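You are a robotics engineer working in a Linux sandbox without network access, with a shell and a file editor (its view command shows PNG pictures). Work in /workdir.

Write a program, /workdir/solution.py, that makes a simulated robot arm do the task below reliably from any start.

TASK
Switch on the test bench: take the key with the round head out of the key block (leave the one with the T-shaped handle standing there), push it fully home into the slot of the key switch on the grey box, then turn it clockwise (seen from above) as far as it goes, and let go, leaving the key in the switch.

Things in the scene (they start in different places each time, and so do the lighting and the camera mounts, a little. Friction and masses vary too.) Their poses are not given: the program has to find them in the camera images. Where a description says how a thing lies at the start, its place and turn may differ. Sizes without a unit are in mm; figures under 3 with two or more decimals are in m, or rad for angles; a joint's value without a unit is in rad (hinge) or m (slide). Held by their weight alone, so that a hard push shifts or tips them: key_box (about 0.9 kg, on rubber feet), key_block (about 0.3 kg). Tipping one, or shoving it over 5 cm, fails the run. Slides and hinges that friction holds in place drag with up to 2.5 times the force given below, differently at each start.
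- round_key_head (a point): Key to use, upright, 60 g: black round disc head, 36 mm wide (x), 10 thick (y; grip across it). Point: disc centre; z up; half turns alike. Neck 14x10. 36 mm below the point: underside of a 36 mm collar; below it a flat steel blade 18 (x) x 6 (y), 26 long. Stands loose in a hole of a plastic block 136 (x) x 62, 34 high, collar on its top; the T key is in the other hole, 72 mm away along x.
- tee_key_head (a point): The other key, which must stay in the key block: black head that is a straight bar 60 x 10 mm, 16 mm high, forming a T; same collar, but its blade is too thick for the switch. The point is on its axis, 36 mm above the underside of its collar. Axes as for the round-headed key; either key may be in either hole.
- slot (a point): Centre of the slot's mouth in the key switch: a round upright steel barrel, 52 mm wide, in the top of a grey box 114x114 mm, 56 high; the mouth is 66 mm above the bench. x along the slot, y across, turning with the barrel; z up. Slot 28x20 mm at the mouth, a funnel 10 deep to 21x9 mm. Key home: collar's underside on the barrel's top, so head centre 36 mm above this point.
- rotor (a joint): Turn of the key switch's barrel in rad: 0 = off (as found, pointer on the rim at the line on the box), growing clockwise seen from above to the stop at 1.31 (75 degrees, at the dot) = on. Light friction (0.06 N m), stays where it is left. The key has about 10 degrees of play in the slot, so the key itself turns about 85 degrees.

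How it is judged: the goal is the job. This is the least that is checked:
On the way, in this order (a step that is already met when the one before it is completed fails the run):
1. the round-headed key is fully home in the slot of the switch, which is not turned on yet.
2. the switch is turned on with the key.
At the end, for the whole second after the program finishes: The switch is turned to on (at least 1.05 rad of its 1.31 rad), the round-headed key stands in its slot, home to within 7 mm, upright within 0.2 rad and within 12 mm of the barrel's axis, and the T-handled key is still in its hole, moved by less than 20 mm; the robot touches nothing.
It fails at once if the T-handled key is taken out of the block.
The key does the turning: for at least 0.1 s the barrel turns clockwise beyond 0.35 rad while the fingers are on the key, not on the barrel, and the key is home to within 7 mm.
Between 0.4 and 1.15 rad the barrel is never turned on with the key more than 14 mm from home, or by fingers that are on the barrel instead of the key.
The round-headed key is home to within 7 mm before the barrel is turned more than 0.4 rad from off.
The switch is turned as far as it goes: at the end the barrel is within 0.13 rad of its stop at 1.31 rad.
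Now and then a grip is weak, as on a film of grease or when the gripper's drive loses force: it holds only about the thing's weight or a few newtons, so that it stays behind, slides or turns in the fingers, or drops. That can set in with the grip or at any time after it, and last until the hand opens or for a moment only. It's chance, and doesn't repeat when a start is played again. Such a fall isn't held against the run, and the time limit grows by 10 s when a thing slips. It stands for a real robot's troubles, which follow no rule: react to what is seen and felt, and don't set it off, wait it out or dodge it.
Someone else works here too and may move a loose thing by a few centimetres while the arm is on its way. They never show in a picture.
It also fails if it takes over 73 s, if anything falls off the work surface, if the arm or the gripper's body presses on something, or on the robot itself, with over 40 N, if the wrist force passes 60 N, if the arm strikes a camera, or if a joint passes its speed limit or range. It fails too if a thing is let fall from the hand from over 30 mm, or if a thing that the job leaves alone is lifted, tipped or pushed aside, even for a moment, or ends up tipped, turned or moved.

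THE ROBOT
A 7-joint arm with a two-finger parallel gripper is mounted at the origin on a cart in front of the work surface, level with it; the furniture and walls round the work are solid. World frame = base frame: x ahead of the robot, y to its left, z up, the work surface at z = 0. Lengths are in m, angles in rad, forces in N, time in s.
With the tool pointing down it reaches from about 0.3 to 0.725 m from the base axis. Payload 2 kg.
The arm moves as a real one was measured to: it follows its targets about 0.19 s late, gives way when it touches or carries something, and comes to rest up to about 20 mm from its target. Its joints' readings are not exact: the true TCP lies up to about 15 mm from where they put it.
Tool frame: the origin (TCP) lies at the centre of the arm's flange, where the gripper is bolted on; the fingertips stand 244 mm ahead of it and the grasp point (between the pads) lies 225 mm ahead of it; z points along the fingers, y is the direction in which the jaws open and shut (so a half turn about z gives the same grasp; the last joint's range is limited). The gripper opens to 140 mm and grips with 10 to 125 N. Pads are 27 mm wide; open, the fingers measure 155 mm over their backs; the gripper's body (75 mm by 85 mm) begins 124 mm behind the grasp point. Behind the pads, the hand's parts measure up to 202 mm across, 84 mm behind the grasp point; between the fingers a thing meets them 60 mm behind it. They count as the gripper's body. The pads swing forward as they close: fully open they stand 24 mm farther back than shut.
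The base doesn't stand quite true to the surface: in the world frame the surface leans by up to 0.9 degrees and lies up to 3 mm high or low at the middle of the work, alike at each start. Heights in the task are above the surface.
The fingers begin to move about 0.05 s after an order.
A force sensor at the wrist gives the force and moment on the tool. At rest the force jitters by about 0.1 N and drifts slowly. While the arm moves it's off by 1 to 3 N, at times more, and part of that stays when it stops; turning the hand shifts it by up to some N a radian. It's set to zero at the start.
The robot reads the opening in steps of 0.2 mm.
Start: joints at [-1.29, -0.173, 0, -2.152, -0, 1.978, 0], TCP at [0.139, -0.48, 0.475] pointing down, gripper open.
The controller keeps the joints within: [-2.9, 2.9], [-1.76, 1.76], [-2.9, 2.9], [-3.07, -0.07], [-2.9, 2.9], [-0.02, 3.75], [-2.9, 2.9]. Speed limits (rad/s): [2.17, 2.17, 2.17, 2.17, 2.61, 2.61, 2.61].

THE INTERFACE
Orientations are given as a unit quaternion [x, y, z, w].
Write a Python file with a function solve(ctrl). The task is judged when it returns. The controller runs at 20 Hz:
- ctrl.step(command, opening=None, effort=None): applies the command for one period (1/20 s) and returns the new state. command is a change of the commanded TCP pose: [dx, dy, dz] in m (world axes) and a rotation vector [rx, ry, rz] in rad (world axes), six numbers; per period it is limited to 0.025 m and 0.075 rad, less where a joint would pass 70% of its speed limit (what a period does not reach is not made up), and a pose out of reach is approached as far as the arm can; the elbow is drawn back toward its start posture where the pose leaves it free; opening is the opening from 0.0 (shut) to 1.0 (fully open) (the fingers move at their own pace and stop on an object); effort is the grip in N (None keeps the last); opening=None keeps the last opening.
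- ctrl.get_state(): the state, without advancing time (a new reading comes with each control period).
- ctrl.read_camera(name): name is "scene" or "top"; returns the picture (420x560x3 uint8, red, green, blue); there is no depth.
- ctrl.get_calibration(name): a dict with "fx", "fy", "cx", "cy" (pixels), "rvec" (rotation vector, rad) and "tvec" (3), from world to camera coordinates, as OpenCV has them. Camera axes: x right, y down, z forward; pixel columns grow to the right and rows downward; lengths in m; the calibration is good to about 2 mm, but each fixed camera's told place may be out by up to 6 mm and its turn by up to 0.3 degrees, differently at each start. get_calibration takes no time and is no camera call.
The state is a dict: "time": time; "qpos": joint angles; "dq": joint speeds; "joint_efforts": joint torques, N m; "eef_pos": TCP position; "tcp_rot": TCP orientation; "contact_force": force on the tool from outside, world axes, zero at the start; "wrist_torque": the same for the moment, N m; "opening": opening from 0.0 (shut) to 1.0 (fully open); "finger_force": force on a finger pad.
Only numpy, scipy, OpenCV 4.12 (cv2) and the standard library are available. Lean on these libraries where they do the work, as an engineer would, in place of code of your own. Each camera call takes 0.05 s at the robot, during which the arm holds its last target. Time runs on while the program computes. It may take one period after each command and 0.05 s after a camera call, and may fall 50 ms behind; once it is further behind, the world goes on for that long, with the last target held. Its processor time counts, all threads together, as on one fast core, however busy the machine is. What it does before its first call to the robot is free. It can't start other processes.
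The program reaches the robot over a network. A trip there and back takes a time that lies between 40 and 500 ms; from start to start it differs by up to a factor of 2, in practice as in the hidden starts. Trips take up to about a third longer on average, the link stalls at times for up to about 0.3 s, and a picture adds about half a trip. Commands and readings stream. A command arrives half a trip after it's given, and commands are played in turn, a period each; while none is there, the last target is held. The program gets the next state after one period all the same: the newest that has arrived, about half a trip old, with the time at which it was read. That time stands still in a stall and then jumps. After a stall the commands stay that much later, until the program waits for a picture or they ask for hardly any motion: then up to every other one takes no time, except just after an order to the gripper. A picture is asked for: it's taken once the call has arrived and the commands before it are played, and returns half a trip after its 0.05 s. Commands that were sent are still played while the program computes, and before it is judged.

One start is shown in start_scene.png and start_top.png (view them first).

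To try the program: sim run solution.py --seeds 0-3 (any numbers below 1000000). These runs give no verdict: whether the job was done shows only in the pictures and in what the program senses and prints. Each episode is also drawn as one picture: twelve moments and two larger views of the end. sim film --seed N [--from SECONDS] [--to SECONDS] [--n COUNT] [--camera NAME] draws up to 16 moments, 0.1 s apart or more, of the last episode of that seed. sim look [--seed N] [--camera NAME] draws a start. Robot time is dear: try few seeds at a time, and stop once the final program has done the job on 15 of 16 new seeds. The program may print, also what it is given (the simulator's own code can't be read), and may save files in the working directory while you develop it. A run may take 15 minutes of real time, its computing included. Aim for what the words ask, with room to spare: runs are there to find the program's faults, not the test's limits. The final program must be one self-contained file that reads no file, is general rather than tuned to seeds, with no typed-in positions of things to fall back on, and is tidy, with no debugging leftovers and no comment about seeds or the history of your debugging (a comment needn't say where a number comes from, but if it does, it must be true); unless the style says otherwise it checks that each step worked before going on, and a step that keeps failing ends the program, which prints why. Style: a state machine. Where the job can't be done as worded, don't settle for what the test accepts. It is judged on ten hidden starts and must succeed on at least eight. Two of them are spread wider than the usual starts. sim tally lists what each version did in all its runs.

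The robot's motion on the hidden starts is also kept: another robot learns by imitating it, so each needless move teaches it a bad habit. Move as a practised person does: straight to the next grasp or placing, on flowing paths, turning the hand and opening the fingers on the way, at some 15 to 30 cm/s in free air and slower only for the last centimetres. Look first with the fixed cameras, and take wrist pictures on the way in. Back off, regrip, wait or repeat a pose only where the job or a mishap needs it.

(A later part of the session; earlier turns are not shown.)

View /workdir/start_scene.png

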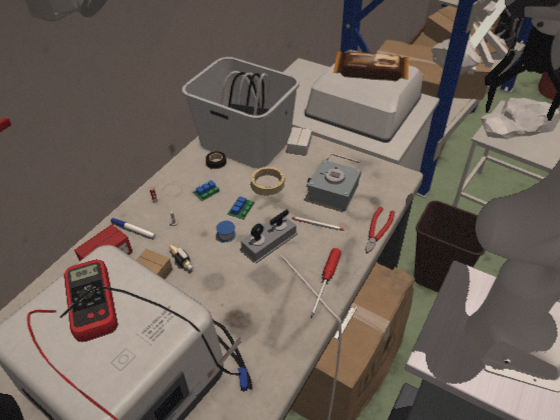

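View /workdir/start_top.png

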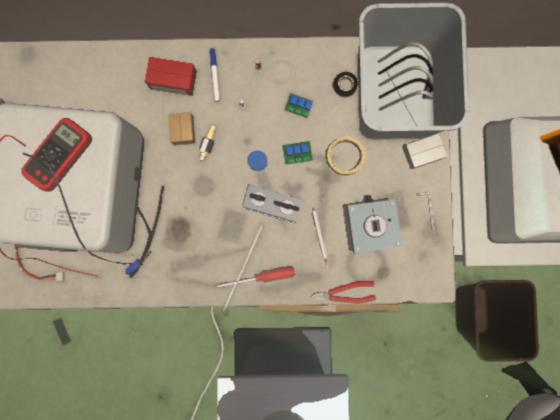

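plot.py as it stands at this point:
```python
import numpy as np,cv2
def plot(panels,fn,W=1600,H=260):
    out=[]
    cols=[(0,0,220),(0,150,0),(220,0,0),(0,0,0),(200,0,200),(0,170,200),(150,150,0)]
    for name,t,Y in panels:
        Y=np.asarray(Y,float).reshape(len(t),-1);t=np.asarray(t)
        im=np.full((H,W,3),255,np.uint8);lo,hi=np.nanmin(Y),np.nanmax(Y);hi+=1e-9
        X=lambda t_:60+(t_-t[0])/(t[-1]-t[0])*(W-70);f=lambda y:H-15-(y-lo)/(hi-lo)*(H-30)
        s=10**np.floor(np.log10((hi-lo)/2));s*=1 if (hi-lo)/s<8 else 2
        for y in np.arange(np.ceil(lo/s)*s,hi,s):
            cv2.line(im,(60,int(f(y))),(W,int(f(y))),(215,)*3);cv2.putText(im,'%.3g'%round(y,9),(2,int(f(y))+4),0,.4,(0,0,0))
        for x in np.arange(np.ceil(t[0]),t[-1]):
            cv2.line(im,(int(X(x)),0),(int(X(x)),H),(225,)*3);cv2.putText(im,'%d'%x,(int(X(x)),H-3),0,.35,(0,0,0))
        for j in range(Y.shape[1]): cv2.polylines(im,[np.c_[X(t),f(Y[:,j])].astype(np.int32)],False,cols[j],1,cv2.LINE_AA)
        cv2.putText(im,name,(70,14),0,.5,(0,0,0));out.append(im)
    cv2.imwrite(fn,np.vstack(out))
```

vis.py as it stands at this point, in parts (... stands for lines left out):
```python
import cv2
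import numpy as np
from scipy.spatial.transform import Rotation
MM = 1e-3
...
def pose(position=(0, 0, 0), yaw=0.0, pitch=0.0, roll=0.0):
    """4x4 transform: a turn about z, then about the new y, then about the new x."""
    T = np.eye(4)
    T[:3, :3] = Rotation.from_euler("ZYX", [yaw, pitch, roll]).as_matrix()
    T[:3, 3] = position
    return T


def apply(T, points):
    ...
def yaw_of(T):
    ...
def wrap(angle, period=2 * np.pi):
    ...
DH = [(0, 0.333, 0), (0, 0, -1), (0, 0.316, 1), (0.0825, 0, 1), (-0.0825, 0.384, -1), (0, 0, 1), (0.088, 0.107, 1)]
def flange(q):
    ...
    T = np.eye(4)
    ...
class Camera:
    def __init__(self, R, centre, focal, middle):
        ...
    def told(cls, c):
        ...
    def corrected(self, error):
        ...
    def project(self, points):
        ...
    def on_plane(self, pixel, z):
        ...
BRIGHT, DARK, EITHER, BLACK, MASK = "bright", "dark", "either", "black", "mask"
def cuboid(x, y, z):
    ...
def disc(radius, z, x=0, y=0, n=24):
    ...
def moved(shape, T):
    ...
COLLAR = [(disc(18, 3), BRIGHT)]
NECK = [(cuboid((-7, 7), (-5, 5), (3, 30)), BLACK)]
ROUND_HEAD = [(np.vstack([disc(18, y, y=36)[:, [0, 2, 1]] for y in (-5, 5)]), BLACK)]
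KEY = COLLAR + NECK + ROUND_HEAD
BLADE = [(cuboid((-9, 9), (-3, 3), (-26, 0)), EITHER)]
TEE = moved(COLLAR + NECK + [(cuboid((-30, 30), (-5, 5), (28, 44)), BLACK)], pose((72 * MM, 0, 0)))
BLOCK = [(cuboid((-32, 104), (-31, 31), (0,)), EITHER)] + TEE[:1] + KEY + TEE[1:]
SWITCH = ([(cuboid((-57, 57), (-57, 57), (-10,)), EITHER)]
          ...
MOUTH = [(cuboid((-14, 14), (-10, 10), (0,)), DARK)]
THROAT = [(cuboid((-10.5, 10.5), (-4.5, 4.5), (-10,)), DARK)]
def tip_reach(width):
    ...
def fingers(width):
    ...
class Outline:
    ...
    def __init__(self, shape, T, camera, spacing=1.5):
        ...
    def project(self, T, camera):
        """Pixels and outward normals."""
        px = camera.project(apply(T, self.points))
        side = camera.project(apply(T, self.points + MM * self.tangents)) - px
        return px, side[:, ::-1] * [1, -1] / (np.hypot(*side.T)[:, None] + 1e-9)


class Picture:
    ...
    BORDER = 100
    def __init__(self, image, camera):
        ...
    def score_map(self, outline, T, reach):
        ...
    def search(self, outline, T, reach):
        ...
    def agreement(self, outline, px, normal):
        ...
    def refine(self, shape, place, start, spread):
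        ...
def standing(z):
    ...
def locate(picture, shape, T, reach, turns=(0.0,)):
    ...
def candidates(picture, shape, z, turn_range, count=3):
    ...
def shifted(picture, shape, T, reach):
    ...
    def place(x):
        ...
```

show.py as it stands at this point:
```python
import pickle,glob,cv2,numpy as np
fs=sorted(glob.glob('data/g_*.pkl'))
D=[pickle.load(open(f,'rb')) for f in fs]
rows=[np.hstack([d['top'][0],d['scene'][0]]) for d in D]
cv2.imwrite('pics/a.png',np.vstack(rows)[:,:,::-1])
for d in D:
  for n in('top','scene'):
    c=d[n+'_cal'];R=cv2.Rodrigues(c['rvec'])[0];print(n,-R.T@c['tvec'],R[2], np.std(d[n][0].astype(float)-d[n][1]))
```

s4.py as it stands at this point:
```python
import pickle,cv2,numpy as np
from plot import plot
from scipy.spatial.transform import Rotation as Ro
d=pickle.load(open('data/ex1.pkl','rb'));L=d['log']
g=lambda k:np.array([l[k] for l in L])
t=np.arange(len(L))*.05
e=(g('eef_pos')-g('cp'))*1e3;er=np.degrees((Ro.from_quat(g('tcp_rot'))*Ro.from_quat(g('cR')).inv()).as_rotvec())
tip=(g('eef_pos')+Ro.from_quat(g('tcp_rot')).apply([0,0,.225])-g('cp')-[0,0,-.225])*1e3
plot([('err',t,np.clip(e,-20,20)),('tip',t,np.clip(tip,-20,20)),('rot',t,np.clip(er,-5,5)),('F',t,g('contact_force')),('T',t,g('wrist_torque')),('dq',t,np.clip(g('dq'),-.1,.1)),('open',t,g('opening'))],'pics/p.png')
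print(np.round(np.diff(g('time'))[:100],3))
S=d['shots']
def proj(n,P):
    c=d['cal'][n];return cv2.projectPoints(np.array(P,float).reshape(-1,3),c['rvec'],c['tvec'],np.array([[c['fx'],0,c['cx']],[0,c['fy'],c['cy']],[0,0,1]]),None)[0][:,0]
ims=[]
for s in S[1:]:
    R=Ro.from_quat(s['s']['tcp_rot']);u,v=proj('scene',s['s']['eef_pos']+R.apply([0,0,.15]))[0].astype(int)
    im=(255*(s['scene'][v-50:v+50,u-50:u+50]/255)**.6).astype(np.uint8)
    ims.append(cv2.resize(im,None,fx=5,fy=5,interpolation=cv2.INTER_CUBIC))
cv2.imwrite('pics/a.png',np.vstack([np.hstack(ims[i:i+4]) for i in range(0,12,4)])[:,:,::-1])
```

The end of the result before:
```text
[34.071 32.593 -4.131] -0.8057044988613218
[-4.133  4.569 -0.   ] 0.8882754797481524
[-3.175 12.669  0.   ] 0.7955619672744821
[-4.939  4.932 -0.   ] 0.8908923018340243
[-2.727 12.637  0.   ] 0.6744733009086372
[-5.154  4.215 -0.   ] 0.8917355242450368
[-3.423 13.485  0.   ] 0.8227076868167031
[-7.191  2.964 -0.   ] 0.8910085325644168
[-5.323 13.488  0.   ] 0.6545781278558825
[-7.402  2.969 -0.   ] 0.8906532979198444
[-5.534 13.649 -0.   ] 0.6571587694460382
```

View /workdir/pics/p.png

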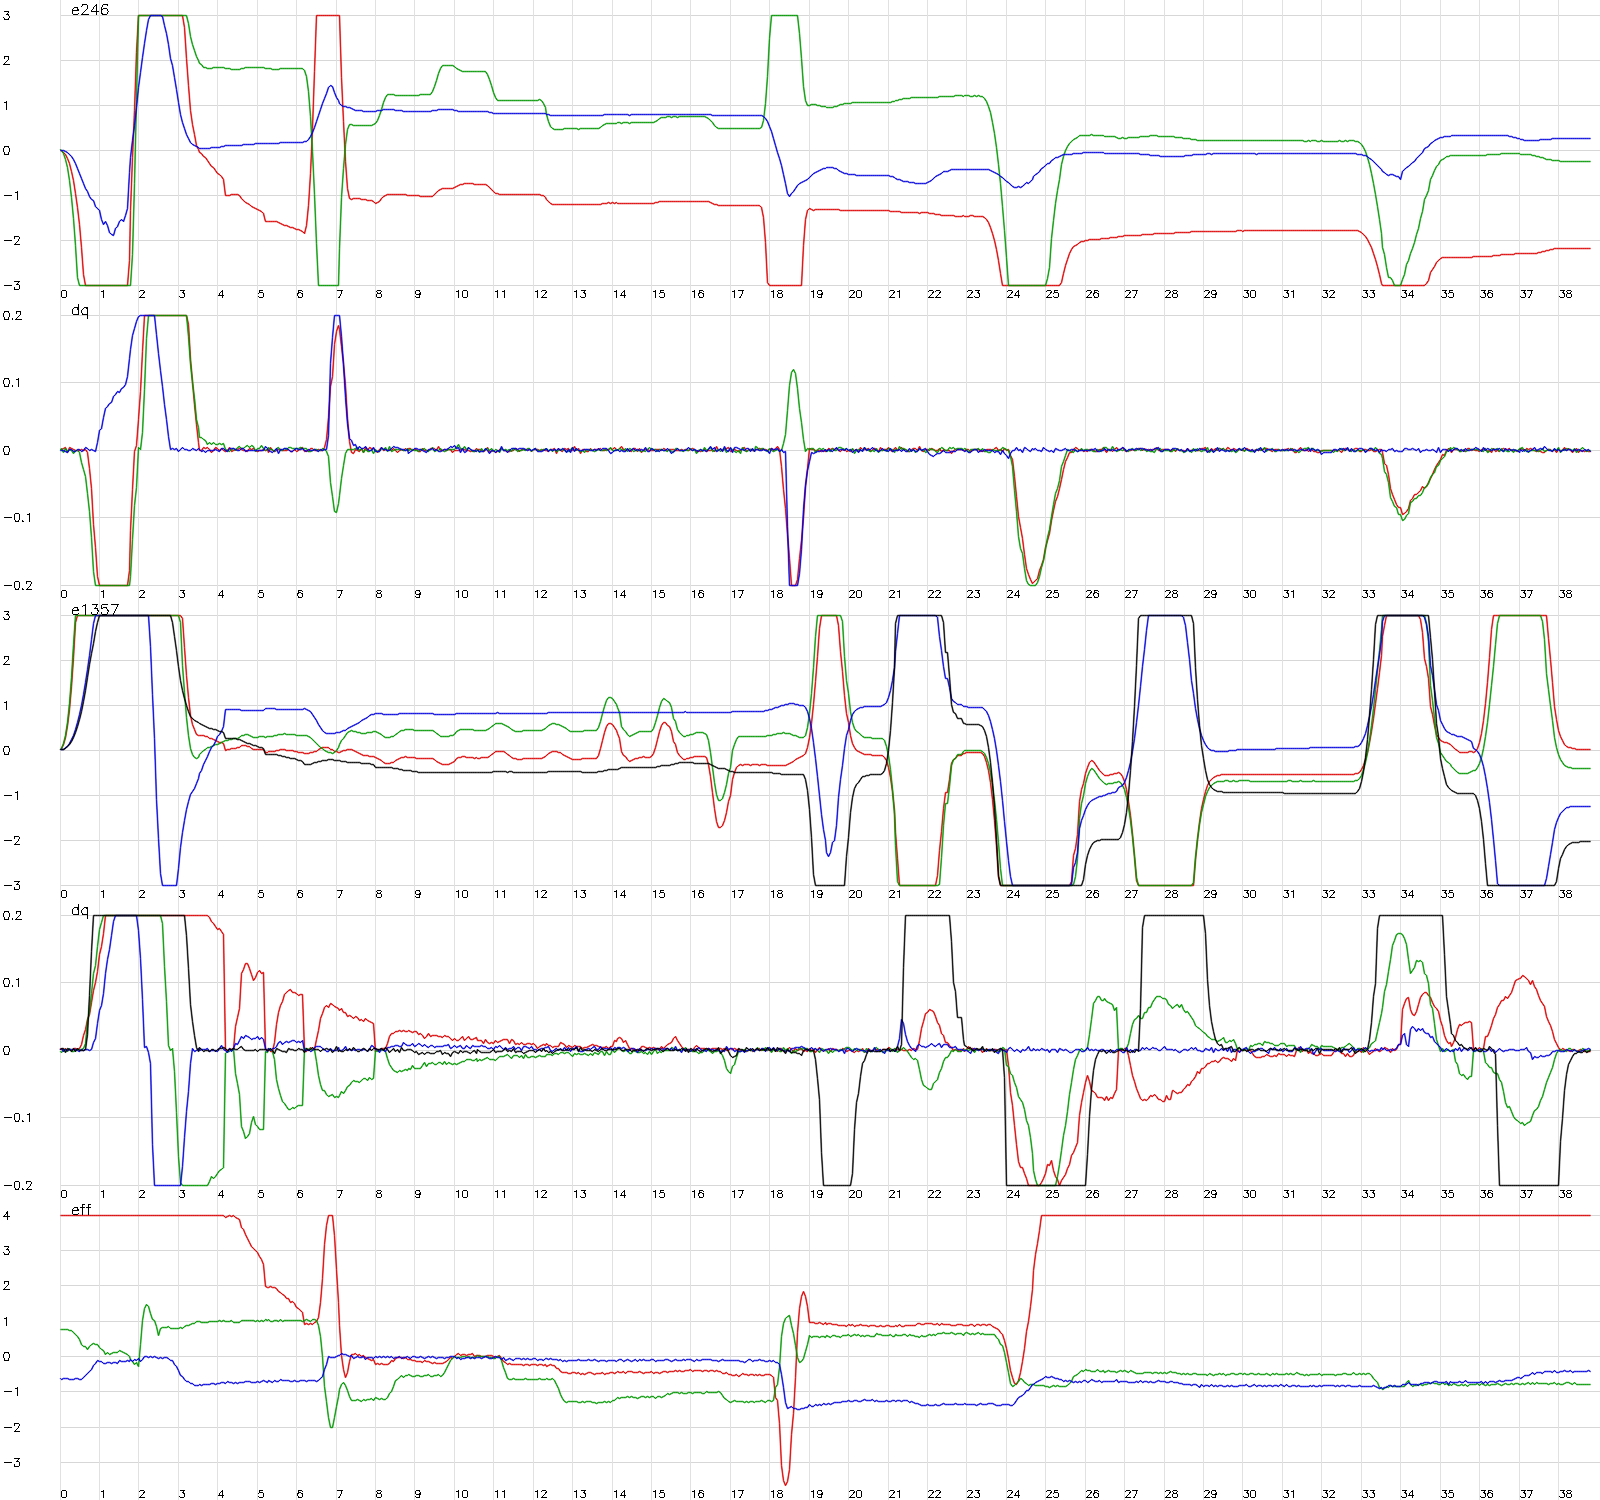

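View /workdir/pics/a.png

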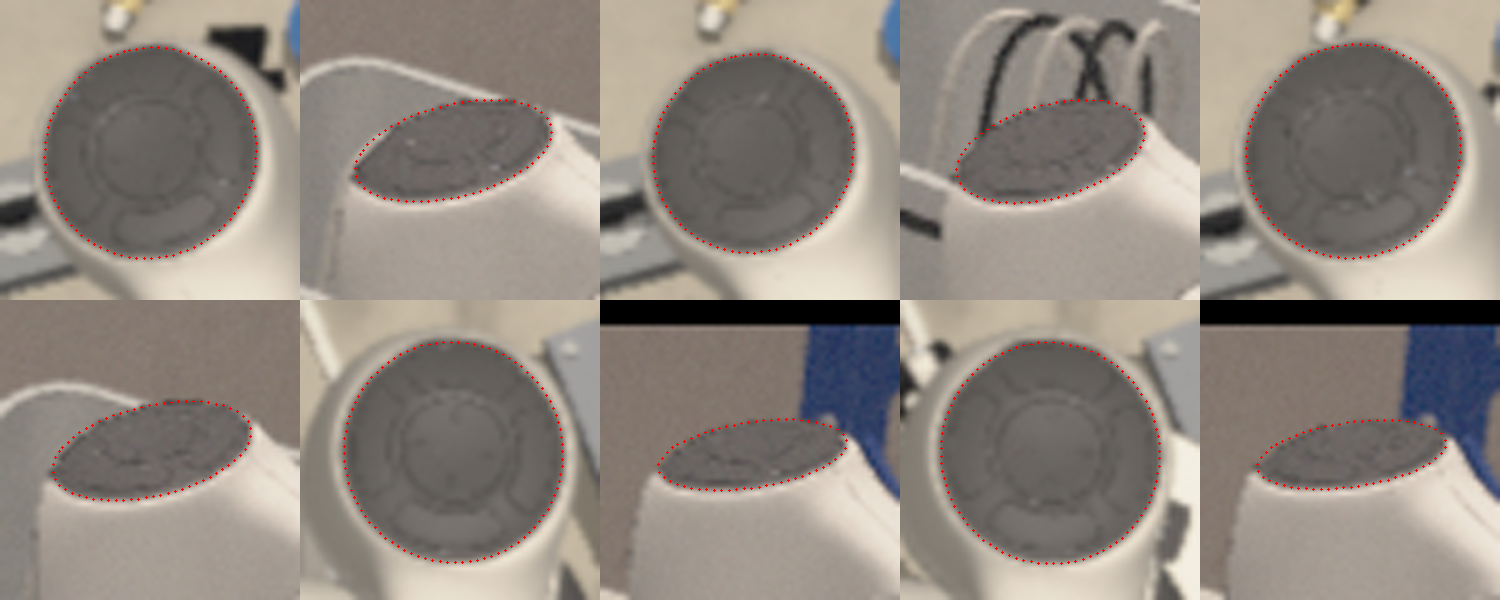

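```bash
cd /workdir; cat > solution.py <<'E'
"""Take the round-headed key from its block, put it into the key switch and turn it on.

Things are found by matching their outlines to the edges in the pictures. The fingers and the
wrist's cap are found in the same way, and a Kalman filter over the errors of cameras, joint
readings and bench brings hand and things into one frame. The job itself is a state machine.
"""
from collections import Counter, deque

import cv2
import numpy as np
from scipy.spatial.transform import Rotation

MM = 1e-3
DEG = np.pi / 180
PERIOD = 0.05


# ---------------------------------------------------------------- geometry

def pose(position=(0, 0, 0), yaw=0.0, pitch=0.0, roll=0.0):
    """4x4 transform: a turn about z, then about the new y, then about the new x."""
    T = np.eye(4)
    T[:3, :3] = Rotation.from_euler("ZYX", [yaw, pitch, roll]).as_matrix()
    T[:3, 3] = position
    return T


def raised(T, height):
    return pose((0, 0, height)) @ T


def coordinates(T, near_yaw=0.0):
    """[x, y, z, yaw, pitch, roll] of a pose."""
    yaw, pitch, roll = Rotation.from_matrix(T[:3, :3]).as_euler("ZYX")
    return np.r_[T[:3, 3], near_yaw + wrap(yaw - near_yaw), pitch, roll]


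def from_coordinates(c):
    return pose(c[:3], *c[3:])


def twist(start, end):
    """Shift and rotation vector, in world axes, from one pose to another."""
    return np.r_[end[:3, 3] - start[:3, 3], Rotation.from_matrix(end[:3, :3] @ start[:3, :3].T).as_rotvec()]


def apply(T, points):
    return np.asarray(points) @ T[:3, :3].T + T[:3, 3]


def yaw_of(T):
    return np.arctan2(T[1, 0], T[0, 0])


def wrap(angle, period=2 * np.pi):
    return (angle + period / 2) % period - period / 2


# Per joint: a, d and the twist in quarter turns (modified Denavit-Hartenberg).
LINKS = [(0, 0.333, 0), (0, 0, -1), (0, 0.316, 1), (0.0825, 0, 1), (-0.0825, 0.384, -1), (0, 0, 1), (0.088, 0.107, 1)]
# The hand's frame lies at the grasp point, with z back along the fingers and y across the pads.
FLANGE_TO_HAND = pose((0, 0, 0.225), roll=np.pi)
HAND_TO_FLANGE = np.linalg.inv(FLANGE_TO_HAND)


def joint_frames(q):
    frames, T = [], np.eye(4)
    for (a, d, sa), c, s in zip(LINKS, np.cos(q), np.sin(q)):
        ca = 1 - abs(sa)
        T = T @ np.array([[c, -s, 0, a], [s * ca, c * ca, -sa, -sa * d], [s * sa, c * sa, ca, ca * d], [0, 0, 0, 1]])
        frames.append(T)
    return np.array(frames)


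def jacobian(q):
    frames = joint_frames(q)
    axes, origins = frames[:, :3, 2], frames[:, :3, 3]
    return np.hstack([np.cross(axes, origins[-1] - origins), axes]).T


class Camera:
    def __init__(self, R, centre, focal, middle):
        self.R, self.centre, self.focal, self.middle = R, centre, focal, middle

    @classmethod
    def told(cls, c):
        R = cv2.Rodrigues(np.asarray(c["rvec"], float))[0]
        return cls(R, -R.T @ np.ravel(c["tvec"]), np.array([c["fx"], c["fy"]]), np.array([c["cx"], c["cy"]]))

    def corrected(self, error):
        return Camera(self.R @ cv2.Rodrigues(error[3:])[0], self.centre + error[:3], self.focal, self.middle)

    def project(self, points):
        p = (points - self.centre) @ self.R.T
        return p[..., :2] / p[..., 2:] * self.focal + self.middle

    def on_plane(self, pixel, point, normal=(0, 0, 1)):
        ray = self.R.T @ np.r_[(pixel - self.middle) / self.focal, 1]
        return self.centre + ray * np.dot(point - self.centre, normal) / np.dot(ray, normal)


# ---------------------------------------------------------------- shapes
# A shape is a list of convex parts (corners, shade); later parts hide earlier ones. The shade says
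# how a part stands out from what is around it. BLACK parts merge, and a MASK only hides.
BRIGHT, DARK, EITHER, BLACK, MASK = "bright", "dark", "either", "black", "mask"


def cuboid(x, y, z):
    return np.array([(a, b, c) for a in x for b in y for c in z], float) * MM


def disc(radius, z, x=0, y=0, n=24):
    a = np.linspace(0, 2 * np.pi, n, endpoint=False)
    return np.c_[x + radius * np.cos(a), y + radius * np.sin(a), np.full(n, z)] * MM


def moved(shape, T):
    return [(apply(T, corners), shade) for corners, shade in shape]


def masked(shape):
    return [(corners, MASK) for corners, _ in shape]


# Key, block and switch have their origin where the underside of the round key's collar rests.
HEAD_HEIGHT, BLADE_LENGTH, BLOCK_HEIGHT, MOUTH_HEIGHT = 36 * MM, 26 * MM, 34 * MM, 66 * MM
COLLAR = [(disc(18, 3), BRIGHT)]
NECK = [(cuboid((-7, 7), (-5, 5), (3, 30)), BLACK)]
HEAD = [(np.vstack([disc(18, y, y=36)[:, [0, 2, 1]] for y in (-5, 5)]), BLACK)]
BLADE = [(cuboid((-9, 9), (-3, 3), (-26, 0)), EITHER)]
KEY = COLLAR + NECK + HEAD
TEE = moved(COLLAR + NECK + [(cuboid((-29, 29), (-5, 5), (28, 43)), BLACK)], pose((72 * MM, 0, 0)))
BLOCK_TOP = [(cuboid((-32, 104), (-31, 31), (0,)), EITHER)]
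BLOCK = BLOCK_TOP + TEE[:1] + KEY + TEE[1:]
BOX = ([(cuboid((-57, 57), (-57, 57), (-10,)), EITHER)]
       + [(disc(3.5, -9, x, y, 8), BRIGHT) for x in (-47, 47) for y in (-47, 47)] + [(disc(26, 0), BRIGHT)])
SWITCH = BOX + [(cuboid((-14, 14), (-10, 10), (0,)), DARK)]
THROAT = [(cuboid((-10.5, 10.5), (-4.5, 4.5), (-10,)), DARK)]
CAP = [(disc(1, 0, n=32) * [34, 32.6, 1], DARK)]
FLANGE_TO_CAP = pose((-0.003, 0, -0.183), pitch=-0.207)


def fingers(width):
    """The fingers' ends in the hand's frame; the pads swing forward on 100 mm links as they close."""
    w = width / MM / 2
    tip = 80.9 - np.sqrt(100 ** 2 - (w - 4.9) ** 2)
    shape = []
    for s in (-1, 1):
        shape += [(cuboid((-13.3, 13.3), (s * w, s * (w + 7.2)), (tip, tip + 65)), BLACK),
                  (cuboid((-11, 11), (s * w, s * (w + 12)), (tip + 35, tip + 65)), BLACK)]
    return shape + [(cuboid((-18, 18), (-w - 35, w + 35), (tip + 68, 170)), MASK)]


# ---------------------------------------------------------------- finding shapes in pictures

def outward(sides):
    return sides[:, ::-1] * [1, -1] / (np.hypot(*sides.T)[:, None] + 1e-9)


class Outline:
    """Points on the edges of a shape that a camera sees at pose T, kept in the shape's frame."""

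    def __init__(self, shape, T, camera, spacing=1.5):
        hulls, points, tangents, owner, beside = [], [], [], [], []
        for i, (corners, shade) in enumerate(shape):
            px = camera.project(apply(T, corners))
            order = cv2.convexHull(px.astype(np.float32), returnPoints=False).ravel()
            following = np.roll(order, -1)
            sides, along = px[following] - px[order], corners[following] - corners[order]
            px, corners, normals = px[order], corners[order], outward(sides)
            hulls.append((normals, (px * normals).sum(1), shade))
            if shade == MASK:
                continue
            length = np.hypot(*sides.T)
            ends = np.cumsum(length)
            at = np.arange(spacing / 2, ends[-1], spacing)
            k = np.searchsorted(ends, at)
            share = (1 - (ends[k] - at) / length[k])[:, None]
            points.append(corners[k] + share * along[k])
            tangents.append(along[k] / np.linalg.norm(along[k], axis=1, keepdims=True))
            beside.append(px[k] + share * sides[k] + normals[k])
            owner.append(np.full(len(k), i))
        owner, beside = np.concatenate(owner), np.vstack(beside)
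        shades = np.array([shade for _, shade in shape])[owner]
        keep = np.ones(len(owner), bool)
        for i, (normals, limits, shade) in enumerate(hulls):
            covered = (beside @ normals.T - limits).max(1) < 0.5
            keep &= ~(covered & ((owner < i) | ((owner > i) & (shade == BLACK) & (shades == BLACK))))
        self.points, self.tangents = np.vstack(points)[keep], np.vstack(tangents)[keep]
        self.sign = np.select([shades == BRIGHT, shades == EITHER], [-1.0, 0.0], 1.0)[keep]

    def project(self, T, camera):
        """Pixels and outward normals."""
        px = camera.project(apply(T, self.points))
        return px, outward(camera.project(apply(T, self.points + MM * self.tangents)) - px)


class Picture:
    """The edges in a picture. A score is the mean agreement of an outline with them, at most 1."""
    BORDER = 100
    UNSIGNED = 0.7

    def __init__(self, name, image, camera, state):
        self.name, self.image, self.camera, self.state = name, image, camera, state
        smooth = cv2.GaussianBlur(image.astype(np.float32), (0, 0), 0.6)
        gx, gy = (cv2.Sobel(smooth, cv2.CV_32F, *d, scale=1 / 8) for d in ((1, 0), (0, 1)))
        strongest = (gx * gx + gy * gy).argmax(2)[..., None]
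        self.gradient = np.dstack([np.take_along_axis(g, strongest, 2) for g in (gx, gy)])
        unit = self.gradient / (cv2.magnitude(*cv2.split(self.gradient))[..., None] + 4)
        self.unit = cv2.copyMakeBorder(unit, *[self.BORDER] * 4, cv2.BORDER_CONSTANT)

    def directions(self, px):
        return cv2.remap(self.unit, (px + self.BORDER).astype(np.float32), None, cv2.INTER_LINEAR)

    def score(self, outline, T):
        px, normal = outline.project(T, self.camera)
        agree = (self.directions(px[None])[0] * normal).sum(1)
        return float(np.where(outline.sign == 0, self.UNSIGNED * np.abs(agree), outline.sign * agree).mean())

    def search(self, shape, T, reach, normal=(0, 0, 1)):
        """Slide a shape by up to reach pixels in the plane with that normal; returns (score, pose)."""
        outline = Outline(shape, T, self.camera)
        px, across = outline.project(T, self.camera)
        size = 2 * reach + 1
        corner = np.rint(px).astype(int) + self.BORDER - reach
        seen = ((corner >= 0) & (corner + size <= self.unit.shape[1::-1])).all(1)
        if not seen.any():
            return 0.0, T
        windows = np.lib.stride_tricks.sliding_window_view(self.unit, (size, size), (0, 1))
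        windows = windows[corner[seen, 1], corner[seen, 0]]
        across, sign = across[seen, :, None, None].astype(np.float32), outline.sign[seen].astype(np.float32)
        agree = windows[:, 0] * across[:, 0] + windows[:, 1] * across[:, 1]
        scores = np.tensordot(sign, agree, 1) + self.UNSIGNED * np.abs(agree[sign == 0]).sum(0)
        _, best, _, at = cv2.minMaxLoc(scores / len(px))
        origin = T[:3, 3]
        found = self.camera.on_plane(self.camera.project(origin) + at - reach, origin, normal)
        return best, pose(found - origin) @ T

    def refine(self, shape, T, freedoms, cover=()):
        """Fit a shape to the edges; returns (score, pose).

        Each row of freedoms is a change of coordinates that the pose may make, of the size to be
        expected. cover is a shape in world coordinates that hides it.
        """
        c = coordinates(T)
        for n, span in enumerate((2.5, 2.0, 1.5, 1.5)):
            T = from_coordinates(c)
            if n % 2 == 0:
                outline = Outline(shape + moved(masked(cover), np.linalg.inv(T)), T, self.camera, 1.0)
            if len(outline.points) < 15:
                return 0.0, T
            px, normal = outline.project(T, self.camera)
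            steps = np.arange(-span, span + 0.01, 0.125)
            grid = (px[:, None] + steps[:, None] * normal[:, None]).astype(np.float32)
            slope = (cv2.remap(self.gradient, grid, None, cv2.INTER_CUBIC) * normal[:, None]).sum(2)
            slope = np.where(outline.sign[:, None] == 0, np.abs(slope), outline.sign[:, None] * slope)
            peak = slope.argmax(1)
            strength = np.maximum(slope.max(1), 0) * (peak > 0) * (peak < len(steps) - 1)
            weight = np.where(outline.sign == 0, 0.15, 1) * strength ** 2 / (strength ** 2 + 8 ** 2)
            J = np.stack([((self.camera.project(apply(from_coordinates(c + 0.01 * f), outline.points)) - px)
                           * normal).sum(1) / 0.01 for f in freedoms], 1)
            change = np.zeros(len(freedoms))
            for _ in range(4):
                w = weight / (1 + ((steps[peak] - J @ change) / (span / 3)) ** 2)
                change = np.linalg.solve(J.T @ (w[:, None] * J) + np.eye(len(change)), J.T @ (w * steps[peak]))
            c = c + change @ freedoms
        T = from_coordinates(c)
        return self.score(outline, T), T

    def find_standing(self, shape, T, reach, turns=(0.0,), cover=()):
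        """Find a shape that stands near pose T, at that height; returns (score, pose)."""
        _, T = best_of(self.search(shape, T @ pose(yaw=turn), reach) for turn in turns)
        return self.refine(shape, T, np.diag([0.01, 0.01, 0, 0.2, 0, 0])[[0, 1, 3]], cover)

    def find_shifted(self, shape, T, reach):
        """Find a shape by sliding it across the line of sight; returns (score, pose)."""
        _, T = self.search(shape, T, reach, self.camera.R[2])
        return self.refine(shape, T, 0.01 * np.hstack([self.camera.R[:2], np.zeros((2, 3))]))

    def candidates(self, shape, T, turn_range, count):
        """Likeliest poses of a shape, set as in T but anywhere in reach and at any turn (top view)."""
        cell, rim, layer = 2.5 * MM, 50, 0.04
        xs, ys = np.arange(0.16, 0.86, cell), np.arange(-0.6, 0.6, cell)
        middle = pose((xs.mean(), 0, 0))
        outline = Outline(shape, middle @ T, self.camera, 3.0)
        levels = np.rint((apply(T, outline.points)[:, 2] - T[2, 3]) / layer).astype(int)
        response = {}
        for level in set(levels):
            grid = np.dstack(np.broadcast_arrays(xs[:, None], ys[None], T[2, 3] + level * layer))
            ux, uy = cv2.split(self.directions(self.camera.project(grid)))
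            signed = [cv2.dilate(cv2.addWeighted(ux, np.cos(a), uy, np.sin(a), 0), None)[::2, ::2].copy()
                      for a in np.arange(16) * np.pi / 8]
            response[level] = signed + [self.UNSIGNED * np.maximum(signed[i], signed[i + 8]) for i in range(8)]
        rows, columns = len(xs[rim:-rim:2]), len(ys[rim:-rim:2])
        tries = []
        for turn in np.arange(0, turn_range, 5 * DEG):
            turned = pose(yaw=turn) @ T
            _, normal = outline.project(middle @ turned, self.camera)
            ways = np.rint(np.arctan2(normal[:, 1], normal[:, 0]) * 8 / np.pi).astype(int)
            ways = np.where(outline.sign == 0, 16 + ways % 8, (ways + 8 * (outline.sign < 0)) % 16)
            cells = np.rint((apply(turned, outline.points)[:, :2] / cell + rim) / 2).astype(int)
            total = np.zeros((rows, columns), np.float32)
            for level, way, (i, j) in zip(levels, ways, cells):
                total += response[level][way][i:i + rows, j:j + columns]
            i, j = np.unravel_index(total.argmax(), total.shape)
            tries.append((total[i, j], xs[rim + 2 * i], ys[rim + 2 * j], turn))
        chosen = []
        for _, x, y, turn in sorted(tries, reverse=True):
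            if all(np.hypot(x - c[0], y - c[1]) > 0.02 or abs(wrap(turn - c[2], turn_range)) > 0.4 for c in chosen):
                chosen.append((x, y, turn))
        return [pose((x, y, 0), turn) @ T for x, y, turn in chosen[:count]]


def best_of(matches):
    return max(matches, key=lambda match: match[0])


# ---------------------------------------------------------------- one frame for cameras, arm and things

class World:
    """Kalman filter over the errors of cameras, joint readings and bench, and the things' places."""
    SPREADS = {"top": [2.8 * MM] * 3 + [0.13 * DEG] * 3, "scene": [2.8 * MM] * 3 + [0.13 * DEG] * 3,
               "joints": [0.006] * 7, "flange": [1.5 * MM] * 3, "cap": [4 * MM, 0.5 * MM, 4 * MM],
               "bench": [2 * MM, 0.5 * DEG, 0.5 * DEG], "block": [1, 1], "switch": [1, 1]}
    HEIGHTS = {"block": BLOCK_HEIGHT, "switch": MOUTH_HEIGHT}
    MIDDLES = {"block": (36 * MM, 0, 15 * MM), "switch": (0, 0, 0)}

    def __init__(self, cameras):
        self.told = cameras
        ends = np.cumsum([len(s) for s in self.SPREADS.values()])
        self.at = {name: slice(end - len(s), end) for (name, s), end in zip(self.SPREADS.items(), ends)}
        self.x = np.zeros(ends[-1])
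        self.P = np.diag(np.concatenate(list(self.SPREADS.values())) ** 2)
        self.yaw = {}

    def part(self, name, x=None):
        return (self.x if x is None else x)[self.at[name]]

    def camera(self, name, x=None):
        return self.told[name].corrected(self.part(name, x))

    def bench(self, xy, x=None):
        return self.part("bench", x) @ [1, xy[0] - 0.5, xy[1]]

    def thing(self, name, x=None):
        xy = self.part(name, x)
        return pose((*xy, self.HEIGHTS[name] + self.bench(xy, x)), self.yaw[name])

    def flange(self, q, x=None):
        T = joint_frames(q + self.part("joints", x))[-1]
        T[:3, 3] += self.part("flange", x)
        return T

    def hand(self, q, x=None):
        return self.flange(q, x) @ FLANGE_TO_HAND

    def cap(self, q, x=None):
        """The round cap on top of the wrist; it doesn't turn with the last joint."""
        T = self.flange(np.r_[q[:6], 0], x)
        T[:3, 3] = apply(T, self.part("cap", x))
        return T @ FLANGE_TO_CAP

    def observe(self, picture, model, seen, point=(0, 0, 0), noise=0.4):
        """Take in that the frame model(x) was seen at pose seen; False if that is not believable."""
        def pixel(x):
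            return self.camera(picture.name, x).project(apply(model(x), point))

        expected = pixel(self.x)
        H = np.stack([(pixel(self.x + d) - expected) / 1e-5 for d in 1e-5 * np.eye(len(self.x))], 1)
        surprise = picture.camera.project(apply(seen, point)) - expected
        inverse = np.linalg.inv(H @ self.P @ H.T + noise ** 2 * np.eye(2))
        if surprise @ inverse @ surprise > 5 ** 2:
            return False
        gain = self.P @ H.T @ inverse
        self.x = self.x + gain @ surprise
        self.P = self.P - gain @ H @ self.P
        self.P = (self.P + self.P.T) / 2
        return True

    def place(self, name, sightings):
        """Put a thing where it was seen, given (picture, pose) pairs; its former place is forgotten."""
        at, first = self.at[name], sightings[0][1]
        self.P[at], self.P[:, at] = 0, 0
        self.P[at, at] = 0.05 ** 2 * np.eye(2)
        self.x[at] = first[:2, 3]
        self.yaw[name] = yaw_of(first) + np.mean([wrap(yaw_of(T) - yaw_of(first)) for _, T in sightings])
        for picture, T in sightings:
            self.observe(picture, lambda x: self.thing(name, x), T, self.MIDDLES[name])


# ---------------------------------------------------------------- moving the arm

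class Arm:
    """Leads the hand along paths, making up for joint friction and for where the arm comes to rest."""
    JOINT_SPRING = np.diag([40, 30, 50, 25, 35, 25, 10])
    TOOL_SPRING = np.diag([400, 400, 400, 15, 15, 15])
    FRICTION = np.array([0, 0.45, 0, 0.6, 0, 0.62, 0.45])
    STROKE = 0.14
    FREE, SIDEWAYS, HELD = np.ones(6), np.array([1, 1, 0, 1, 1, 1]), np.zeros(6)

    def __init__(self, ctrl, world):
        self.ctrl, self.world = ctrl, world
        self.state = ctrl.get_state()
        self.sent = joint_frames(self.state["qpos"])[-1]
        self.goal = coordinates(self.sent @ FLANGE_TO_HAND)
        self.drift = np.zeros(6)
        self.heading = np.zeros(7)
        self.history = deque([self.goal] * 30, 30)
        self.forces = deque([np.zeros(6)] * 3, 3)
        self.trip = 0.2

    @property
    def hand(self):
        return self.world.hand(self.state["qpos"])

    @property
    def place(self):
        return coordinates(self.hand, self.goal[3])

    @property
    def width(self):
        return self.state["opening"] * self.STROKE

    @property
    def wrench(self):
        return np.median(self.forces, axis=0)

    @property
    def delay(self):
        """Periods from a command until the readings show it."""
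        return round((0.19 + 1.15 * self.trip) / PERIOD)

    def grip(self, width, effort=None):
        self.step(self.goal, self.HELD, width, effort)

    def step(self, goal, track, width=None, effort=None):
        """One period towards goal. On the tracked coordinates, the drift from the commands is learnt."""
        past = np.array(self.history)[-self.delay - 4:-self.delay + 3]
        drifts = self.place - past
        self.drift += 0.2 * track * (np.clip(self.drift, drifts.min(0), drifts.max(0)) - self.drift)
        J = jacobian(self.state["qpos"])
        motion = twist(from_coordinates(self.goal) @ HAND_TO_FLANGE, from_coordinates(goal) @ HAND_TO_FLANGE)
        self.heading = np.clip(self.heading + np.linalg.pinv(J) @ motion / 0.003, -1, 1)
        lead = J @ np.linalg.solve(self.JOINT_SPRING + J.T @ self.TOOL_SPRING @ J, self.FRICTION * self.heading)
        self.goal = np.array(goal)
        self.history.append(self.goal - self.drift)
        command = twist(self.sent, from_coordinates(self.history[-1]) @ HAND_TO_FLANGE) + lead
        command /= max(1, np.linalg.norm(command[:3]) / 0.024, np.linalg.norm(command[3:]) / 0.072)
        self.sent[:3, 3] += command[:3]
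        self.sent[:3, :3] = Rotation.from_rotvec(command[3:]).as_matrix() @ self.sent[:3, :3]
        opening = None if width is None else float(np.clip(width / self.STROKE, 0, 1))
        self.state = self.ctrl.step(command, opening, effort)
        self.forces.append(np.r_[self.state["contact_force"], self.state["wrist_torque"]])

    def follow(self, legs, track=FREE, width=None, until=None, blend=0.5, turn_speed=1.0):
        """Go along legs (coordinates, speed) with rounded corners; False if until() cut it short."""
        path = [self.goal]
        for end, speed in legs:
            gap = end - path[-1]
            seconds = max(np.linalg.norm(gap[:3]) / speed, np.linalg.norm(gap[3:]) / turn_speed)
            path += list(np.linspace(path[-1], end, max(int(np.ceil(seconds / PERIOD)), 1) + 1)[1:])
        window = np.hanning(round(blend / PERIOD) + 2)[1:-1]
        steps = [np.convolve(column, window / window.sum()) for column in np.diff(path, axis=0).T]
        goals = self.goal + np.cumsum(steps, axis=1).T
        widths = [None] * len(goals) if width is None else np.linspace(self.width, width, len(goals) + 1)[1:]
        for goal, w in zip(goals, widths):
            self.step(goal, track, w)
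            if until and until():
                return False
        return True

    def hold(self, periods, track=HELD, until=None):
        """Stay; True as soon as until() holds."""
        for _ in range(periods):
            if until and until():
                return True
            self.step(self.goal, track)
        return bool(until and until())

    def look(self, *names):
        shots = []
        for name in names:
            shots.append((name, self.ctrl.read_camera(name), self.ctrl.get_state()))
        if len(shots) > 1:
            self.trip = float(np.clip((shots[1][2]["time"] - shots[0][2]["time"] - 0.05) / 1.5, 0.05, 0.5))
        self.state = shots[-1][2]
        self.history.extend([self.history[-1]] * self.history.maxlen)
        return [Picture(name, image, self.world.camera(name), state) for name, image, state in shots]

    def rebase(self):
        """Count on from where the hand is now, leaving the command as it is."""
        self.goal = self.place
        self.drift = self.goal - self.history[-1]


# ---------------------------------------------------------------- the job

class Failure(Exception):
    pass


class Job:
    """Each state is a method that does one step, checks it and returns the next state."""
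    TRIES = 4
    FAST, SLOW = 0.28, 0.07
    OPEN, GRIP_FORCE = 45 * MM, 50
    GRIP_HEIGHT = 33 * MM
    HOVER = 65 * MM
    KEY_TURN = 85 * DEG
    SEEN = 0.33

    def __init__(self, ctrl):
        self.world = World({name: Camera.told(ctrl.get_calibration(name)) for name in ("top", "scene")})
        self.arm = Arm(ctrl, self.world)
        self.scores = {}
        self.holder = "block"
        self.key_yaw = 0.0
        self.in_hand = np.eye(4)
        self.stop_felt = False

    def run(self):
        visits, state = Counter(), self.survey
        while state:
            visits[state.__name__] += 1
            if visits[state.__name__] > self.TRIES:
                raise Failure(f"the step '{state.__name__}' has not worked in {self.TRIES} tries")
            self.say(state.__name__)
            state = state()

    def say(self, text):
        print(f"{self.arm.state['time']:5.1f} s  {text}")

    # ------------------------------------------------------------ seeing

    def seen_fingers(self, picture):
        state = picture.state
        return moved(fingers(state["opening"] * Arm.STROKE), self.world.hand(state["qpos"]))

    def see_hand(self, pictures):
        """Correct the hand's pose by the wrist's cap and the fingers; returns the fingers' pose as seen."""
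        hand = None
        for picture in pictures:
            q = picture.state["qpos"]
            picture.camera = self.world.camera(picture.name)
            score, T = picture.find_shifted(CAP, self.world.cap(q), 16)
            if score > 0.6:
                self.world.observe(picture, lambda x: self.world.cap(q, x), T, noise=0.6)
            if picture.name == "scene":
                shape = fingers(picture.state["opening"] * Arm.STROKE)
                score, T = picture.find_shifted(shape, self.world.hand(q), 10)
                if score > 0.4 and self.world.observe(picture, lambda x: self.world.hand(q, x), T):
                    hand = T
        self.arm.rebase()
        return hand

    def see_again(self, picture, name, shape):
        """Look whether a thing is still in its place, and follow it if not; False if it isn't seen."""
        picture.camera = self.world.camera(picture.name)
        before, cover = self.world.thing(name), self.seen_fingers(picture)
        score, T = picture.find_standing(shape, before, 3, cover=cover)
        if score < 0.8 * self.scores[name]:
            score, T = best_of([(score, T), picture.find_standing(shape, before, 35, np.arange(-3, 4) * 7 * DEG, cover)])
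        if score < 0.55 * self.scores[name]:
            return False
        change = twist(before, T)
        if np.linalg.norm(change[:2]) > 2.5 * MM or abs(change[5]) > 3 * DEG:
            self.say(f"the {name} has moved by {np.linalg.norm(change[:2]) / MM:.0f} mm")
            self.world.place(name, [(picture, T)])
        return True

    def see_key_in_hand(self, picture, hand):
        """The held key's pose in the hand's frame, or None; it can only slide and turn between the pads."""
        cover = moved(fingers(picture.state["opening"] * Arm.STROKE), hand)
        shape, expected = BLADE + KEY, hand @ self.in_hand
        freedoms = np.array([np.r_[0.01 * hand[:3, 0], 0, 0, 0], np.r_[0.01 * hand[:3, 2], 0, 0, 0], [0, 0, 0, 0, 0.1, 0]])
        score, T = picture.refine(shape, expected, freedoms, cover)
        return np.linalg.inv(hand) @ T if score > 0.2 else None

    # ------------------------------------------------------------ planning

    def key(self):
        return self.world.thing(self.holder) @ pose(yaw=self.key_yaw)

    def turns_of(self, T, reserve=0.0):
        """Coordinates of a hand pose and its half turns, as far as the last joint allows them.

        reserve is the clockwise turn that must remain possible.
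        """
        bearing = np.arctan2(T[1, 3], T[0, 3])
        options = [coordinates(T @ pose(yaw=turn), bearing) for turn in (0, np.pi)]
        return [c for c in options if -2.6 < bearing - c[3] < 2.6 - reserve]

    def grasp_pose(self):
        """The grasp with the least turning of the hand, to it and on to the switch."""
        grasp = raised(self.key(), self.GRIP_HEIGHT)
        if self.holder == "switch":
            options = self.turns_of(grasp, self.KEY_TURN + wrap(self.key_yaw + np.pi / 4, np.pi) - np.pi / 4)
            return min(options, key=lambda c: abs(c[3] - self.arm.goal[3]))
        slots = self.turns_of(self.world.thing("switch"), self.KEY_TURN)
        return min(self.turns_of(grasp),
                   key=lambda c: 1.2 * abs(c[3] - self.arm.goal[3]) + min(abs(s[3] - c[3]) for s in slots))

    def slot_pose(self):
        """The hand's coordinates with the held key home in the slot."""
        switch = self.world.thing("switch")
        bearing = np.arctan2(switch[1, 3], switch[0, 3])
        options = [coordinates(switch @ pose(yaw=turn) @ np.linalg.inv(self.in_hand), bearing) for turn in (0, np.pi)]
        options = [c for c in options if -2.6 < bearing - c[3] < 2.6 - self.KEY_TURN]
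        return min(options, key=lambda c: abs(c[3] - self.arm.goal[3]))

    def across(self, start, end):
        """Legs of a fast move that keeps clear of the robot's base."""
        gap = (end - start)[:2]
        nearest = start + (end - start) * np.clip(-start[:2] @ gap / max(gap @ gap, 1e-9), 0, 1)
        radius = np.linalg.norm(nearest[:2])
        if radius > min(0.36, np.linalg.norm(start[:2]), np.linalg.norm(end[:2])) - 0.01:
            return [(end, self.FAST)]
        nearest[:2] *= 0.36 / radius
        return [(nearest, self.FAST), (end, self.FAST)]

    def holding(self):
        return self.arm.width > 5 * MM

    # ------------------------------------------------------------ states

    def survey(self):
        top, scene = self.arm.look("top", "scene")
        for name, shape, extra, turn_range in (("switch", SWITCH, THROAT, np.pi), ("block", BLOCK, [], 2 * np.pi)):
            matches = []
            for guess in top.candidates(shape + extra, pose((0, 0, World.HEIGHTS[name])), turn_range, 2):
                above, T = top.find_standing(shape + extra, guess, 4)
                aside, U = scene.find_standing(shape, T, 12)
                matches.append((above + aside, above, aside, T, U))
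            _, above, aside, T, U = best_of(matches)
            if above < self.SEEN or aside < 0.6 * self.SEEN:
                self.say(f"the {name} is not to be seen")
                return self.survey
            self.world.place(name, [(top, T), (scene, U)])
            self.scores[name] = aside
        return self.approach

    def approach(self):
        """Go over the key, and look at it and the fingers together."""
        arm, hover = self.arm, up(self.grasp_pose(), self.HOVER)
        arm.follow(self.across(arm.goal, up(hover, 0.025)) + [(hover, 0.12)], width=self.OPEN, blend=0.6)
        top, scene = arm.look("top", "scene")
        if self.see_hand([top, scene]) is None or not self.see_again(scene, "block", BLOCK):
            self.say("the fingers or the key are not to be seen")
            return self.approach
        return self.grasp

    def grasp(self):
        arm, grasp = self.arm, self.grasp_pose()
        free = arm.wrench

        def bumped():
            return arm.wrench[2] - free[2] > 6

        def lined_up():
            error = (arm.place - grasp)[:3] @ from_coordinates(grasp)[:3, :3]
            return (np.abs(error) < np.array([2.5, 1.2, 3]) * MM).all()

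        aside = np.linalg.norm((grasp - arm.goal)[:2])
        via = up(grasp, self.HOVER - 0.005 if aside > 0.012 else 0.04)
        if arm.follow([(via, 0.12), (grasp, self.SLOW)], width=30 * MM, until=bumped, blend=0.35):
            arm.hold(30, Arm.FREE, lambda: bumped() or lined_up())
        if bumped():
            raise Failure("bump")
        for width in np.linspace(arm.width, 8 * MM, 8)[1:]:
            arm.step(arm.goal, Arm.HELD, width, self.GRIP_FORCE)
        arm.grip(0.0)
        arm.hold(20, until=lambda: arm.state["finger_force"] > 0.4 * self.GRIP_FORCE or not self.holding())
        if not self.holding() or arm.width > 14 * MM:
            raise Failure("grasp")
        self.in_hand = pose((0, 0, arm.place[2] - grasp[2] + self.GRIP_HEIGHT)); self.in_hand = np.linalg.inv(self.in_hand)
        return self.carry

    def carry(self):
        """Draw the key straight out of its hole and take it over the slot."""
        arm, start = self.arm, self.arm.goal
        hover = up(self.slot_pose(), BLADE_LENGTH + 0.03)
        height = hover[2] + 0.018
        out, clear = up(start, 0.035), up(start, height - start[2])
        legs = [(out, 0.08), (clear, 0.2)] + self.across(clear, up(hover, 0.018)) + [(hover, 0.1)]
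        if not arm.follow(legs, until=lambda: not self.holding(), turn_speed=1.1):
            raise Failure("lost")
        return self.aim

    def aim(self):
        """Look at slot, fingers and key together."""
        top, scene = self.arm.look("top", "scene")
        hand = self.see_hand([top, scene])
        seen = scene.camera
        in_hand = None if hand is None else self.see_key_in_hand(scene, hand)
        if in_hand is None or not self.see_again(scene, "switch", SWITCH):
            self.say("the key or the slot is not to be seen")
            return self.aim
        print(np.round(coordinates(self.in_hand) * 1e3, 1), np.round(coordinates(in_hand) * 1e3, 1))
        self.in_hand = in_hand
        return self.insert

    def insert(self):
        arm, home = self.arm, self.slot_pose()
        free = arm.wrench

        def push():
            return arm.wrench[2] - free[2]

        aside = np.linalg.norm((home - arm.goal)[:2])
        via = up(home, BLADE_LENGTH + (0.022 if aside > 0.012 else 0.015))
        legs = [(via, 0.1), (up(home, BLADE_LENGTH - 0.008), 0.03), (up(home, -0.014), 0.045)]
        arm.follow(legs, until=lambda: arm.place[2] - home[2] < BLADE_LENGTH - 0.002 or push() > 4, blend=0.3)
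        arm.follow([(up(home, -0.014), 0.04)], Arm.HELD, until=lambda: push() > 8, blend=0.05)
        arm.hold(arm.delay + 4, until=lambda: push() > 6)
        print("insert", np.round((arm.place - home) * 1e3, 1), arm.wrench - free)
        if arm.place[2] - home[2] > 7 * MM:
            raise Failure("not home")
        self.home = home
        return self.turn

    def turn(self):
        arm = self.arm
        start = arm.goal.copy()
        start[:2] = arm.place[:2]
        start[2] = arm.place[2] - 0.005
        key = from_coordinates(start) @ self.in_hand

        def turned(angle):
            return coordinates(pose(key[:3, 3], -angle) @ pose(-key[:3, 3]) @ from_coordinates(start), start[3] - angle)

        free = arm.wrench[5]
        legs = [(turned(a), self.SLOW) for a in np.linspace(0, self.KEY_TURN - 4 * DEG, 5)[1:]]
        arm.follow(legs, Arm.HELD, blend=0.4)
        ok = arm.follow([(turned(self.KEY_TURN + 10 * DEG), self.SLOW)], Arm.HELD, turn_speed=8 * DEG, blend=0.05,
                        until=lambda: arm.wrench[5] - free > 0.3)
        print("turn", ok, (self.home[3] - arm.place[3]) / DEG, arm.wrench)
        return self.release

    def release(self):
        arm = self.arm
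        arm.grip(self.OPEN)
        arm.hold(20, until=lambda: arm.width > 14 * MM)
        arm.follow([(up(arm.goal, self.HOVER + 0.015), 0.15)])
        arm.look("top", "scene")
        return None


def up(c, height):
    return c + [0, 0, height, 0, 0, 0]


def solve(ctrl):
    try:
        Job(ctrl).run()
    except Failure as reason:
        print(f"Giving up: {reason}.")
E
cat > dev.py <<'E'
import pickle,time,numpy as np,traceback
G={'__name__':'sol'}
exec(compile(open('/workdir/solution.py').read(),'solution.py','exec'),G)
HOOK=open('/workdir/hook.py').read()
def solve(ctrl):
    log=[];pics=[];fits=[];obs=[];ev=[]
    Arm,Picture,World,Job=G['Arm'],G['Picture'],G['World'],G['Job']
    s0=Arm.step
    def step(self,*a,**k):
        s0(self,*a,**k);log.append(dict(self.state,goal=self.goal.copy(),place=self.place,drift=self.drift.copy()))
    Arm.step=step
    p0=Picture.__init__
    def init(self,name,image,camera,state):
        p0(self,name,image,camera,state);self.id=len(pics);pics.append(dict(name=name,image=image,state=state,cam=dict(vars(camera))))
    Picture.__init__=init
    r0=Picture.refine
    def refine(self,shape,T,fr,cover=()):
        r=r0(self,shape,T,fr,cover);fits.append(dict(pic=self.id,shape=shape,T=r[1],T0=T,score=r[0],cover=cover,cam=dict(vars(self.camera))));return r
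    Picture.refine=refine
    y0=Job.say
    def say(self,t): ev.append((len(log),t));y0(self,t)
    Job.say=say
    exec(HOOK,G)
    job=Job(ctrl)
    try: job.run()
    except Exception as e: print(traceback.format_exc()[-500:])
    fn='/workdir/data/r_%d.pkl'%(time.time_ns()//1000%10**10)
    w=job.world;np.set_printoptions(precision=1,suppress=True)
    print(fn,'trip %.2f'%job.arm.trip,'bench',w.part('bench')*1e3,'cap',w.part('cap')*1e3,'j',w.part('joints')*1e3)
    pickle.dump(dict(log=log,pics=pics,fits=fits,ev=ev,x=w.x,P=w.P,cal={n:ctrl.get_calibration(n) for n in('top','scene')}),open(fn,'wb'))
E
: > hook.py
cat > rep.py <<'E'
import sys,pickle,numpy as np,cv2
from solution import *
from plot import plot
def crop(im,cam,shape,T,cover=(),half=40,k=4,label=''):
    px=Outline(shape+moved(masked(cover),np.linalg.inv(T)),T,cam,1.5).project(T,cam)[0]
    c=np.rint(px.mean(0) if len(px) else cam.project(T[:3,3])).astype(int).clip(-50,[600,460])
    P=np.pad(im,((100,100),(100,100),(0,0)))[c[1]+100-half:c[1]+100+half,c[0]+100-half:c[0]+100+half]
    P=cv2.resize((255*(P/255)**.75).astype(np.uint8),None,fx=k,fy=k,interpolation=cv2.INTER_CUBIC)
    for p in (px-c+half+.5)*k-.5: cv2.circle(P,tuple(np.rint(p).astype(int)),1,(255,0,0),-1)
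    cv2.putText(P,label,(3,16),0,.55,(255,255,0),2)
    return P
def sheet(ims,n,fn='pics/a.png'):
    ims=ims+[ims[0]*0]*(-len(ims)%n)
    cv2.imwrite(fn,np.vstack([np.hstack(ims[i:i+n]) for i in range(0,len(ims),n)])[:,:,::-1])
if __name__=='__main__':
    d=pickle.load(open(sys.argv[1],'rb'));L=d['log'];g=lambda k:np.array([l[k] for l in L])
    a=int(sys.argv[2]) if len(sys.argv)>2 else 0
    sheet([crop(d['pics'][f['pic']]['image'],Camera(**f['cam']),f['shape'],f['T'],f['cover'],label='%d %.2f'%(f['pic'],f['score'])) for f in d['fits'] if f['pic']>=a][:36],6)
    t=np.arange(len(L))*.05;G,P=g('goal'),g('place');lag=8;Gd=np.vstack([G[:1]]*lag+[G[:-lag]])
    print([(i*.05,e) for i,e in d['ev']])
    plot([('pos',t,P[:,:3]),('err',t,np.clip((P-Gd)[:,:3]*1e3,-10,10)),('rot',t,np.clip((P-Gd)[:,3:]/DEG,-4,4)),('drift',t,g('drift')[:,:3]*1e3),('F',t,g('contact_force')),('Tz',t,g('wrist_torque')[:,2]),('open,ff',t,np.c_[np.minimum(g('opening')*140,60),g('finger_force')])],'pics/p.png',H=230)
E
sim run dev.py --seeds 1
```

```text
seed 1: ran (15.18 s, 0.35 s of it while the program computed)
  peaks (forces smoothed over 0.04 s; joint_speed as a share of its limit): {'wrist_N': 2.87, 'joint_speed': 0.59}
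  printed:
      0.0 s  survey
      0.5 s  approach
      5.2 s  grasp
      8.0 s  carry
     11.1 s  aim
     11.8 s  the key or the slot is not to be seen
     11.8 s  aim
     12.5 s  the key or the slot is not to be seen
     12.5 s  aim
     13.1 s  the key or the slot is not to be seen
     13.1 s  aim
     13.8 s  the key or the slot is not to be seen
    Traceback (most recent call last):
      File "/workdir/dev.py", line 25, in solve
        try: job.run()
             ~~~~~~~^^
      File "solution.py", line 526, in run
        raise Failure(f"the step '{state.__name__}' has not worked in {self.TRIES} tries")
    sol.Failure: the step 'aim' has not worked in 4 tries
    
    /workdir/data/r_9132974961.pkl trip 0.19 bench [1.4 1.8 0.2] cap [0.7 0.1 2. ] j [ 2.9 10.2  2.3 -7.2  4.3 -1.  -0.1]
seed 1 drawn, picture: /workdir/pics/film_6_1.png
1 run
```

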